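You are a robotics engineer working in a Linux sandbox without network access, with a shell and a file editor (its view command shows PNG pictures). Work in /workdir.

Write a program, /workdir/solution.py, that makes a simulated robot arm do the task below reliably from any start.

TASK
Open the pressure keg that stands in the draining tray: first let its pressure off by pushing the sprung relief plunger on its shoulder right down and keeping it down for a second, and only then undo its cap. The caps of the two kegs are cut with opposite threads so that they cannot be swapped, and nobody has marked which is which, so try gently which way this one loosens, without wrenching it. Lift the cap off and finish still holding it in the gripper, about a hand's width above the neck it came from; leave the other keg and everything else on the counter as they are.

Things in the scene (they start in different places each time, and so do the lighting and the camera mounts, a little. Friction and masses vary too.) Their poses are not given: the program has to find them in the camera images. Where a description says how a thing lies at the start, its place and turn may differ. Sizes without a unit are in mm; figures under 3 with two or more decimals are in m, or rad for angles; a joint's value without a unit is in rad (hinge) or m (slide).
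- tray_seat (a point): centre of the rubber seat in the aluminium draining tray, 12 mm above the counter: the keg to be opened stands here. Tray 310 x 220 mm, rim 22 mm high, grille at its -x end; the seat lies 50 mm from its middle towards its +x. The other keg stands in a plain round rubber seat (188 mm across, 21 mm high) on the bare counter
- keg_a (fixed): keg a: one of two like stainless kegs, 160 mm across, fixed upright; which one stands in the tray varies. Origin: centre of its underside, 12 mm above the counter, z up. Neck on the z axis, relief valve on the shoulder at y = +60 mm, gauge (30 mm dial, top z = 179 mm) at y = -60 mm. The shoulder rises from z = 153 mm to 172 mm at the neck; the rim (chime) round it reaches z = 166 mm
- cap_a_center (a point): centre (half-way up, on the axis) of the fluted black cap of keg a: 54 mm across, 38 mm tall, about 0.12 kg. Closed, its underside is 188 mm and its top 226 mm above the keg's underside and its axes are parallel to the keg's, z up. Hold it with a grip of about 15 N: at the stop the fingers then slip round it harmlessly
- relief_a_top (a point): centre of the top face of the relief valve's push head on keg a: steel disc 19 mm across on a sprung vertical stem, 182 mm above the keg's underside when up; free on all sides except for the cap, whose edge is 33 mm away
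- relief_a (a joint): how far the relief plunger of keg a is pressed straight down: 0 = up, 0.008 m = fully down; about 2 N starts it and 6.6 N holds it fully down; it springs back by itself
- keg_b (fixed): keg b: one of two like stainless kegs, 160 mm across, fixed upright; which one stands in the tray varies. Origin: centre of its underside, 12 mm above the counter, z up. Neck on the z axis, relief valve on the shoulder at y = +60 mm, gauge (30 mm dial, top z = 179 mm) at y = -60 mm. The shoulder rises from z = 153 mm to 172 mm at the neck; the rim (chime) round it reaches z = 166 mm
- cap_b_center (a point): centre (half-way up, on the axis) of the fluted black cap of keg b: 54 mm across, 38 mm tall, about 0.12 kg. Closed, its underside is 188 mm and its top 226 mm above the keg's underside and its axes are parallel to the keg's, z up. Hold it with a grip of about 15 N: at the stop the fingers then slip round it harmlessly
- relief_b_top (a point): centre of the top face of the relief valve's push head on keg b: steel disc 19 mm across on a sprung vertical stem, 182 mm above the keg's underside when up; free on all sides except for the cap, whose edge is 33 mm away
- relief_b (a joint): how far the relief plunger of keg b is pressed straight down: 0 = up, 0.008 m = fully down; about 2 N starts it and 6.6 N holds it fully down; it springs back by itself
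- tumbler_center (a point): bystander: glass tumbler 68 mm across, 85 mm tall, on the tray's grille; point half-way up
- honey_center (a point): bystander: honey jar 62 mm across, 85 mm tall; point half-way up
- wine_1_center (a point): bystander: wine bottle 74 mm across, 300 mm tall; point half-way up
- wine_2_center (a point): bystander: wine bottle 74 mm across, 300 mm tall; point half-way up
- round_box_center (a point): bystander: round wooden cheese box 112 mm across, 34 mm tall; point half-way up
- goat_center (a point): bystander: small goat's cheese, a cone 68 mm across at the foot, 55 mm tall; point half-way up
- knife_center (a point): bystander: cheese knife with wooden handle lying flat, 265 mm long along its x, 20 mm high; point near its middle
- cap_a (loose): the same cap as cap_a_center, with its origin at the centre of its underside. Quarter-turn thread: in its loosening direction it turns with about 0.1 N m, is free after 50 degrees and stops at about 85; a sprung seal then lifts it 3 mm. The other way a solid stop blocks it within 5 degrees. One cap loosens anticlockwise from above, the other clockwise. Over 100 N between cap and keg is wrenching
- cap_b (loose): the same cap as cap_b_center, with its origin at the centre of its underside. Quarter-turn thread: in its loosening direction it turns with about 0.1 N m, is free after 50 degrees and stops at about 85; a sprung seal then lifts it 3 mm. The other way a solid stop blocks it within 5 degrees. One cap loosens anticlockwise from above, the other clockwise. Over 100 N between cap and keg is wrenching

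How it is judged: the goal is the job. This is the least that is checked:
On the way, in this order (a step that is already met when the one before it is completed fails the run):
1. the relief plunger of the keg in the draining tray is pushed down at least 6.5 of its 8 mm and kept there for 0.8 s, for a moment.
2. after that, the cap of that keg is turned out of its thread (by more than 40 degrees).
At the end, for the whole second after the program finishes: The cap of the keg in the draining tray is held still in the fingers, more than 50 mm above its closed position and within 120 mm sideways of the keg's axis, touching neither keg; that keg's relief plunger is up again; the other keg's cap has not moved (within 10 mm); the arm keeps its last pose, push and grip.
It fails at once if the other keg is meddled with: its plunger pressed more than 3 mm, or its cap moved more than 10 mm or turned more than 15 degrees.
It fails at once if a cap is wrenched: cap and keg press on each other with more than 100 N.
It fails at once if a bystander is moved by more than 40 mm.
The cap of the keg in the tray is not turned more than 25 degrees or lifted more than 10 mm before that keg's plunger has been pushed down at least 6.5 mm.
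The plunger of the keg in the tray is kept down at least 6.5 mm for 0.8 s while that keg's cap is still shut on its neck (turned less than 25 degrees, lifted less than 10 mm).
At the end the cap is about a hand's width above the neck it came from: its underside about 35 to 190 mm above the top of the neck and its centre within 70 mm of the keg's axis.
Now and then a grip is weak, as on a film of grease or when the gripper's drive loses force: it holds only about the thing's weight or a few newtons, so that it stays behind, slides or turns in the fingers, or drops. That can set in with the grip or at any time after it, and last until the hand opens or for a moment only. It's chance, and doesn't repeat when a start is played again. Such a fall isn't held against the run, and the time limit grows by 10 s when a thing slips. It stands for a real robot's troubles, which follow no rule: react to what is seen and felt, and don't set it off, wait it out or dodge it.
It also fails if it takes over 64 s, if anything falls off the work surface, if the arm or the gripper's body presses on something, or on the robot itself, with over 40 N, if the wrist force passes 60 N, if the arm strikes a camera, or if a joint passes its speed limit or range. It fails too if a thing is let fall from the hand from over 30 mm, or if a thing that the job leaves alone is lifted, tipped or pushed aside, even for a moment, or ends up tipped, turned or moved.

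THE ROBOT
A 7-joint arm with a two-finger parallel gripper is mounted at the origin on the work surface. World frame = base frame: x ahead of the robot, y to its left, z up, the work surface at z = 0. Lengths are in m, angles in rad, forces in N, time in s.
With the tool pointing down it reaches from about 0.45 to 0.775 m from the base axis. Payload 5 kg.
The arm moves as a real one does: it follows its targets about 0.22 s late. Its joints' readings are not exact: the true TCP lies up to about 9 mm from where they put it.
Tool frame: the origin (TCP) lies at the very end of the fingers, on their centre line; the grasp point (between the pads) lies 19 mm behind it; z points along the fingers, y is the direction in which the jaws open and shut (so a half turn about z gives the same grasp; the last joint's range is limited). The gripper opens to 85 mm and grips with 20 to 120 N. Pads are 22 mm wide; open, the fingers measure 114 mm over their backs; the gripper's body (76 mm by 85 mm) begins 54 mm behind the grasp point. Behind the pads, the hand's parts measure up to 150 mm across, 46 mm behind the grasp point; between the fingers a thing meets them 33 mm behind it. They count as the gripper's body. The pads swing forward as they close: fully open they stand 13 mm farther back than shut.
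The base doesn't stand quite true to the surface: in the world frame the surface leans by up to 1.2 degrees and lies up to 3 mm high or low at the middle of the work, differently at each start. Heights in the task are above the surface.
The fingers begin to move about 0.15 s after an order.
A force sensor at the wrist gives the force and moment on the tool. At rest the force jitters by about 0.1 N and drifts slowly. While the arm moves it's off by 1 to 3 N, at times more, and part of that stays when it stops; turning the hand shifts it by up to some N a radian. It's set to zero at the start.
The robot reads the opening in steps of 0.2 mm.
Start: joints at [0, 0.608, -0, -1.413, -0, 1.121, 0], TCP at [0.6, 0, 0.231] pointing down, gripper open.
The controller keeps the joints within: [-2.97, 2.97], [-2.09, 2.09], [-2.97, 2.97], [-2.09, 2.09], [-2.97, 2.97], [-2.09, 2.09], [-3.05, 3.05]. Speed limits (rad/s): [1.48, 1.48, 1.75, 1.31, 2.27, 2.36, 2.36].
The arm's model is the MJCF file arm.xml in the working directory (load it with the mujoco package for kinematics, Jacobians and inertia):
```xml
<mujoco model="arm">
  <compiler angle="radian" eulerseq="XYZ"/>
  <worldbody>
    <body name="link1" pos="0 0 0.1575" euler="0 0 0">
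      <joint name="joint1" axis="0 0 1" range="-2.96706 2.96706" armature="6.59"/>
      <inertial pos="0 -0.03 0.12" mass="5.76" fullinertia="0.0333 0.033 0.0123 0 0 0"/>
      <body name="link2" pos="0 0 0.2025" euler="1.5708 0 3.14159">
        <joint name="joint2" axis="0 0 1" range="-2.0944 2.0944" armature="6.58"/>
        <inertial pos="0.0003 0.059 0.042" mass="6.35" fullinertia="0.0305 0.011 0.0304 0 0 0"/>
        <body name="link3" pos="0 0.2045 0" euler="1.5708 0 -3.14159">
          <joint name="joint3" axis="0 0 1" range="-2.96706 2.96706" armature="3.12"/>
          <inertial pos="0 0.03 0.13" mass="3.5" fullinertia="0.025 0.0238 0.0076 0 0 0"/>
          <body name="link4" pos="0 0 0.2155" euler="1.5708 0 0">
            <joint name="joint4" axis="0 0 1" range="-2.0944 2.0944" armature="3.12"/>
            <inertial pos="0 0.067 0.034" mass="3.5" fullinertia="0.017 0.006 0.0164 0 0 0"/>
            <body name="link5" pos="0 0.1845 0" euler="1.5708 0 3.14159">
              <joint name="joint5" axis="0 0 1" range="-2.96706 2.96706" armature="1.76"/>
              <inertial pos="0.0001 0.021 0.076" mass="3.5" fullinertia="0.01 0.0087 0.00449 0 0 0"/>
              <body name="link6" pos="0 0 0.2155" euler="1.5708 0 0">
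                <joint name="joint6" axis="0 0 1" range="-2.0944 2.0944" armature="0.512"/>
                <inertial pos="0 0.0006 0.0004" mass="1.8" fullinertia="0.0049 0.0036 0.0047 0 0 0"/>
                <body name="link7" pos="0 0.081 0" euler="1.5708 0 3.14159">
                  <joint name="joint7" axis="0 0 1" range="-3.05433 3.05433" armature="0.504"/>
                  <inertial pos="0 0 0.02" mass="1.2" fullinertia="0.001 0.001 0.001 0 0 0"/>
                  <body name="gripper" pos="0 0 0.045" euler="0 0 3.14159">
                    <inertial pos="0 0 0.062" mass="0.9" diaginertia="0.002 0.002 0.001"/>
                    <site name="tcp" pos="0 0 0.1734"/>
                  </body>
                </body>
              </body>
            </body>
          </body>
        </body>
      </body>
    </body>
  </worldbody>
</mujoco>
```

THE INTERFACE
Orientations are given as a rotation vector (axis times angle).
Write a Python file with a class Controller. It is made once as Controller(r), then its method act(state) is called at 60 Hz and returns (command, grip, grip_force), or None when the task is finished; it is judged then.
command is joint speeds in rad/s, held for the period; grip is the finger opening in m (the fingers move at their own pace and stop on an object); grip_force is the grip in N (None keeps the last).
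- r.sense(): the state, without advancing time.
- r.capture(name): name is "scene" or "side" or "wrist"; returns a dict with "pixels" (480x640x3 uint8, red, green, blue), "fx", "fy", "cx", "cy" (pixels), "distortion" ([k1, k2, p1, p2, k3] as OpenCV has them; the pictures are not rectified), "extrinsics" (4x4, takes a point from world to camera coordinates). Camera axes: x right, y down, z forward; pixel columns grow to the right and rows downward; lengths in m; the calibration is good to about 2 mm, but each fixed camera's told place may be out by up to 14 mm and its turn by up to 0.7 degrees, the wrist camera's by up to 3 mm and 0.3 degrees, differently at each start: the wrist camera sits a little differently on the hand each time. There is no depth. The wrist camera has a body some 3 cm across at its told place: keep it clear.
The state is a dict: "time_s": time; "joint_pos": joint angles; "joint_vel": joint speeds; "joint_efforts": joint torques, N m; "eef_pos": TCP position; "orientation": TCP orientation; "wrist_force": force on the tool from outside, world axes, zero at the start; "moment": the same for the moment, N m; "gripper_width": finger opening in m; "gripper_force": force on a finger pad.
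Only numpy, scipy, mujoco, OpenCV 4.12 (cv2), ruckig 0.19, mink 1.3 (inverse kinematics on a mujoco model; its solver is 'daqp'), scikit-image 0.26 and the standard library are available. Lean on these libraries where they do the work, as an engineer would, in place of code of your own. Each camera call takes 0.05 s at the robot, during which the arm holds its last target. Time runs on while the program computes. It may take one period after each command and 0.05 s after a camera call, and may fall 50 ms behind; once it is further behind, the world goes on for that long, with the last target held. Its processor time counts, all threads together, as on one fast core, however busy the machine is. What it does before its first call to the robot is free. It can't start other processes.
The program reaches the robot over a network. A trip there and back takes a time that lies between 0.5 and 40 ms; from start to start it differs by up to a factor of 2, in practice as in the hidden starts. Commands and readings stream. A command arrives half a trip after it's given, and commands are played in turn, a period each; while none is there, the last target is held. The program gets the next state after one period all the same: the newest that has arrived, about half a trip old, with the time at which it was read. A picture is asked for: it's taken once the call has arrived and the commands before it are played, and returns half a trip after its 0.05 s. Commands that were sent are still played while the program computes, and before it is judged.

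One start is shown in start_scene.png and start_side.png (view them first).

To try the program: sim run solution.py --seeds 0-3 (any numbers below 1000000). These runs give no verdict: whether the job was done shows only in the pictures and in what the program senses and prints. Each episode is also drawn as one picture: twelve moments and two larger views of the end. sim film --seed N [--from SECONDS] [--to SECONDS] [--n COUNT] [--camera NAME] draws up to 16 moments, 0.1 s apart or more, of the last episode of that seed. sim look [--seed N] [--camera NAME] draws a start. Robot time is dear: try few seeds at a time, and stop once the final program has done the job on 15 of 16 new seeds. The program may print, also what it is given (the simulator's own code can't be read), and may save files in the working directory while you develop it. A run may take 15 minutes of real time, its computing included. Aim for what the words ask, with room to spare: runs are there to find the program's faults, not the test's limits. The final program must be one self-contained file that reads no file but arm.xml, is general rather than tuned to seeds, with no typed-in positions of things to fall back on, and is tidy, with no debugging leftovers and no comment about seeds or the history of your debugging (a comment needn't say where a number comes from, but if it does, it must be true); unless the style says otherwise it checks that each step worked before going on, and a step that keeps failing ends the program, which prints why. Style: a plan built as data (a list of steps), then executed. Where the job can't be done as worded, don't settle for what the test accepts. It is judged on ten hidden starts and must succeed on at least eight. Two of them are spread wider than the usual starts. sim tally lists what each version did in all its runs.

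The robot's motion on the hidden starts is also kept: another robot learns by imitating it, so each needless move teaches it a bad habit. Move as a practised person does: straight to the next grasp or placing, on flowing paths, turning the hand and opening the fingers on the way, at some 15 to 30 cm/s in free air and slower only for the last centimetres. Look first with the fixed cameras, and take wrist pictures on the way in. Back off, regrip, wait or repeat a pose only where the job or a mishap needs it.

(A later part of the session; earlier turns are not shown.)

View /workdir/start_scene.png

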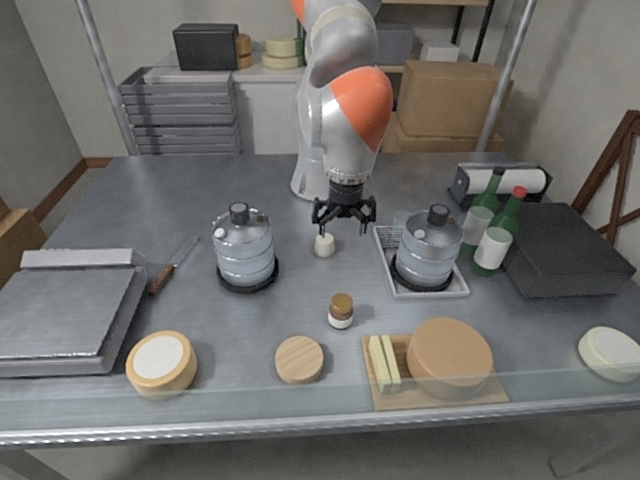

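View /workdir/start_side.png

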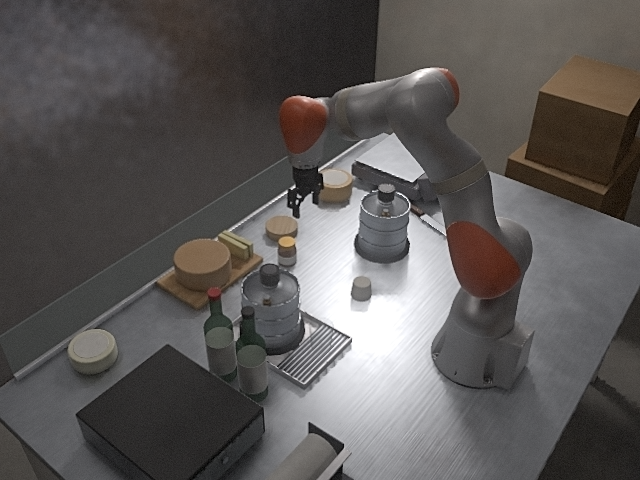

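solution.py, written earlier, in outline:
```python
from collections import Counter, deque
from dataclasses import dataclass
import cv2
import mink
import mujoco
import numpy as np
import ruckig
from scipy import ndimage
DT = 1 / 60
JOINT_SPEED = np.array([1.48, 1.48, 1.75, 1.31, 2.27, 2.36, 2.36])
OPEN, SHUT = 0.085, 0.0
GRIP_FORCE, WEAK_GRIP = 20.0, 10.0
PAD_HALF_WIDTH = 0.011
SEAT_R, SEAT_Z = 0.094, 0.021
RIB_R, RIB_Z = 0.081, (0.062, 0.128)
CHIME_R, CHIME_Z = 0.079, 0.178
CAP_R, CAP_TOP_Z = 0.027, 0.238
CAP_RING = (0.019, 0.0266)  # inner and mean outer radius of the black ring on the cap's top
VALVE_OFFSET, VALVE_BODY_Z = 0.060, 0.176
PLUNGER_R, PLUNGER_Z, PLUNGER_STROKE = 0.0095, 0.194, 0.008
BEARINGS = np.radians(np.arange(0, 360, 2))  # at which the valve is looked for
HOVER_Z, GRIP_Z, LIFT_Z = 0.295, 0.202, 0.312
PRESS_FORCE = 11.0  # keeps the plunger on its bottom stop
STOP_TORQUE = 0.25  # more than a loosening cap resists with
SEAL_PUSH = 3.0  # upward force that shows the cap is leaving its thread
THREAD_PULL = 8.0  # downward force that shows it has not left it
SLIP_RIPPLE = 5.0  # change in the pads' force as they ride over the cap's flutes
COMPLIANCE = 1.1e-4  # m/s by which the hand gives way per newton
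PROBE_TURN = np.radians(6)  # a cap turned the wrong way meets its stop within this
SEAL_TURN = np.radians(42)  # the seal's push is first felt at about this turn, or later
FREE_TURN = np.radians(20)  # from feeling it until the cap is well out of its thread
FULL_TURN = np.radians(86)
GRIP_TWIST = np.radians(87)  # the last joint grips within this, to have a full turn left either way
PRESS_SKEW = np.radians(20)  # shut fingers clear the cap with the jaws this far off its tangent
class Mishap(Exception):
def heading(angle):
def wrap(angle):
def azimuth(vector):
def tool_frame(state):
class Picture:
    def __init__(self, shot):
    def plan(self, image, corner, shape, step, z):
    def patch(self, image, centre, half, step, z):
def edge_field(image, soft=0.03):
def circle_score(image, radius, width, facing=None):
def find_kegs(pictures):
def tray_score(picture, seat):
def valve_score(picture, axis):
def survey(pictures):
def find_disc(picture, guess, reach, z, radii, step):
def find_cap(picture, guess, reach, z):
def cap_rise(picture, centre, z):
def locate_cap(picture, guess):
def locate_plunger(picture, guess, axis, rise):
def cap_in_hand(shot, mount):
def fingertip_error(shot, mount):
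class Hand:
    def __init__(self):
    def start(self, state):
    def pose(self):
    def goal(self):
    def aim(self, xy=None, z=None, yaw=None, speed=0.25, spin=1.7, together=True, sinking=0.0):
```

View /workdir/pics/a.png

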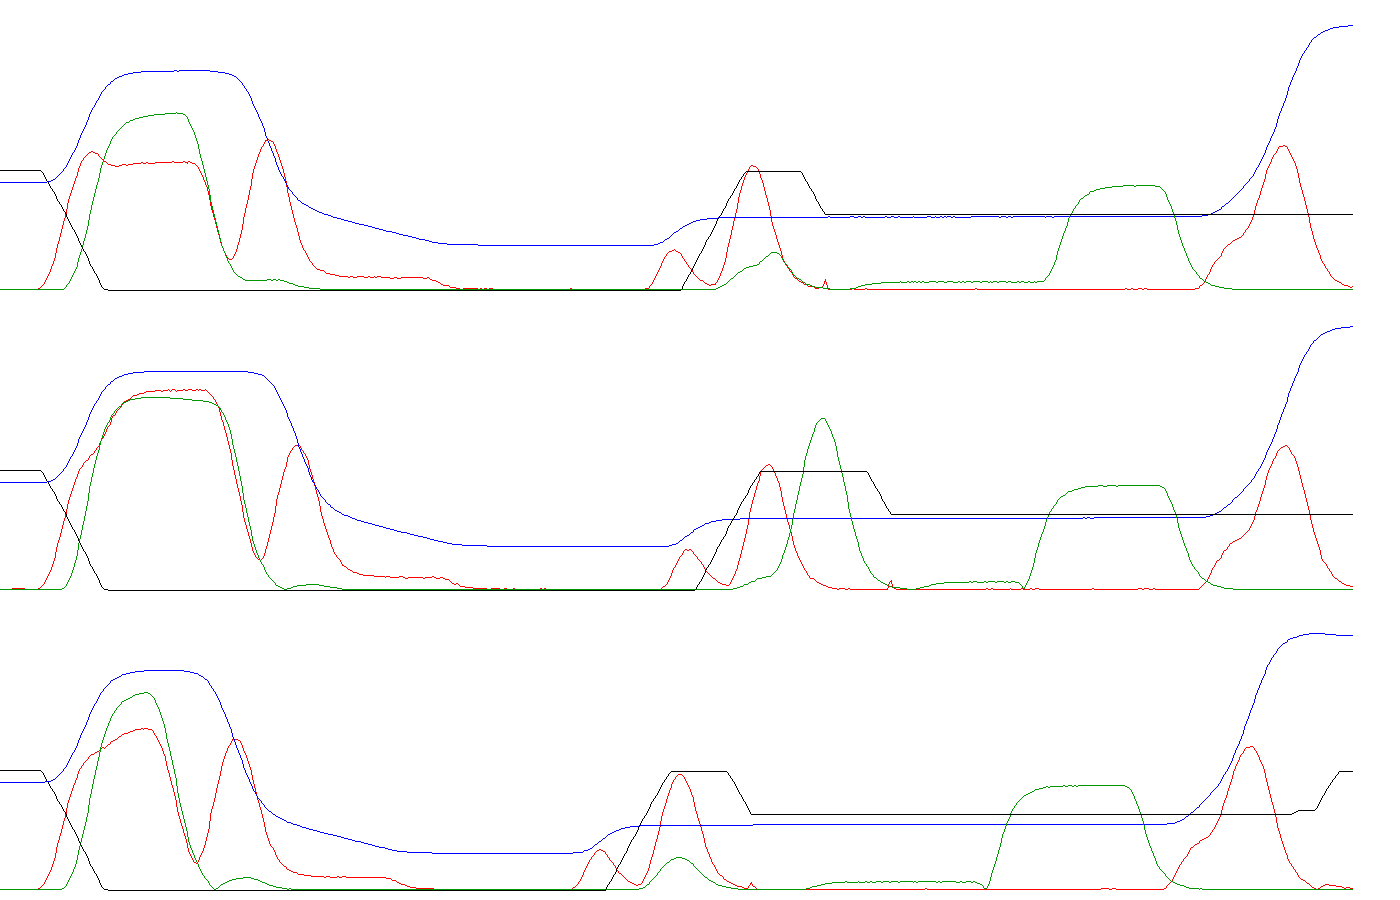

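```bash
cd /workdir; cat > t7.py <<'E'
import pickle,glob,numpy as np
import solution as S
from solution import *
E=[]
mm=cv2.minMaxLoc
for f in sorted(glob.glob('data/run*.pkl')):
    d=pickle.load(open(f,'rb'));v=d['v']
    a=[s for s in d['shots'] if s[3].startswith('come over')][0][1];h=[s for s in d['shots'] if s[3].startswith('keep')][0][1]
    p=Picture(a);ax,r=locate_cap(p,v['axis'])
    s1=find_disc(p,v['axis'],.055,CAP_TOP_Z,CAP_RING,.001)[1];pl,s2=find_disc(p,v['plunger'],.022,PLUNGER_Z+r,(PLUNGER_R,),.0005)
    s3=find_disc(Picture(h),v['axis'],.012,CAP_TOP_Z+v['rise'],CAP_RING,.001)[1]
    got=[];cv2.minMaxLoc=lambda *a:(got.append(mm(*a)),got[-1])[1];e=fingertip_error(h,v['mount']);cv2.minMaxLoc=mm;E.append(e)
    print(f[8:-4],'cap %.2f plunger %.2f d %.1f hold-cap %.2f pads %.2f dz %.1f'%(s1,s2,np.linalg.norm(pl-ax)*1e3,s3,got[0][1],(r-v['rise'])*1e3),(e*1e3).round(1))
print(np.mean(E,0),np.min(E,0),np.max(E,0))
E
python t7.py
```

```text
0 cap 0.47 plunger 0.63 d 60.9 hold-cap 0.61 pads 0.72 dz 0.7 [-3.4  1.6]
1 cap 0.57 plunger 0.67 d 58.7 hold-cap 0.57 pads 0.84 dz 1.6 [-2.3 -1.4]
10 cap 0.59 plunger 0.70 d 59.9 hold-cap 0.50 pads 0.75 dz -1.2 [-2.1 -1.2]
11 cap 0.76 plunger 0.78 d 58.6 hold-cap 0.60 pads 0.81 dz -1.1 [-2.7  1.4]
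110 cap 0.56 plunger 0.71 d 60.3 hold-cap 0.63 pads 0.78 dz 1.4 [-4.2  0.6]
111 cap 0.60 plunger 0.66 d 59.0 hold-cap 0.56 pads 0.73 dz 0.9 [-2.8  1. ]
119 cap 0.68 plunger 0.81 d 60.7 hold-cap 0.63 pads 0.78 dz -0.8 [-4.5  1.6]
121 cap 0.59 plunger 0.79 d 59.5 hold-cap 0.56 pads 0.66 dz 1.4 [0.3 1.6]
124 cap 0.64 plunger 0.78 d 59.0 hold-cap 0.55 pads 0.83 dz -0.0 [-2.7  0.8]
128 cap 0.60 plunger 0.67 d 59.4 hold-cap 0.56 pads 0.78 dz 0.9 [1.3 1.6]
2 cap 0.63 plunger 0.66 d 60.1 hold-cap 0.55 pads 0.75 dz -1.0 [-3.1  1.2]
3 cap 0.65 plunger 0.75 d 60.2 hold-cap 0.58 pads 0.73 dz 0.9 [-1.9  0.4]
4 cap 0.64 plunger 0.71 d 59.2 hold-cap 0.52 pads 0.75 dz -1.8 [1.  0.2]
5 cap 0.63 plunger 0.58 d 60.0 hold-cap 0.52 pads 0.70 dz -0.8 [2.  0.6]
6 cap 0.53 plunger 0.77 d 59.7 hold-cap 0.61 pads 0.69 dz 1.8 [-2.3  1.4]
7 cap 0.58 plunger 0.69 d 60.9 hold-cap 0.55 pads 0.80 dz 0.2 [-1.4 -0.6]
8 cap 0.67 plunger 0.72 d 59.0 hold-cap 0.61 pads 0.74 dz 1.5 [-2.5 -0.6]
9 cap 0.51 plunger 0.68 d 58.7 hold-cap 0.53 pads 0.74 dz 2.5 [-1.4  1.4]
[-0.00181135  0.00064444] [-0.0044626 -0.0014   ] [0.00195326 0.0016    ]
```

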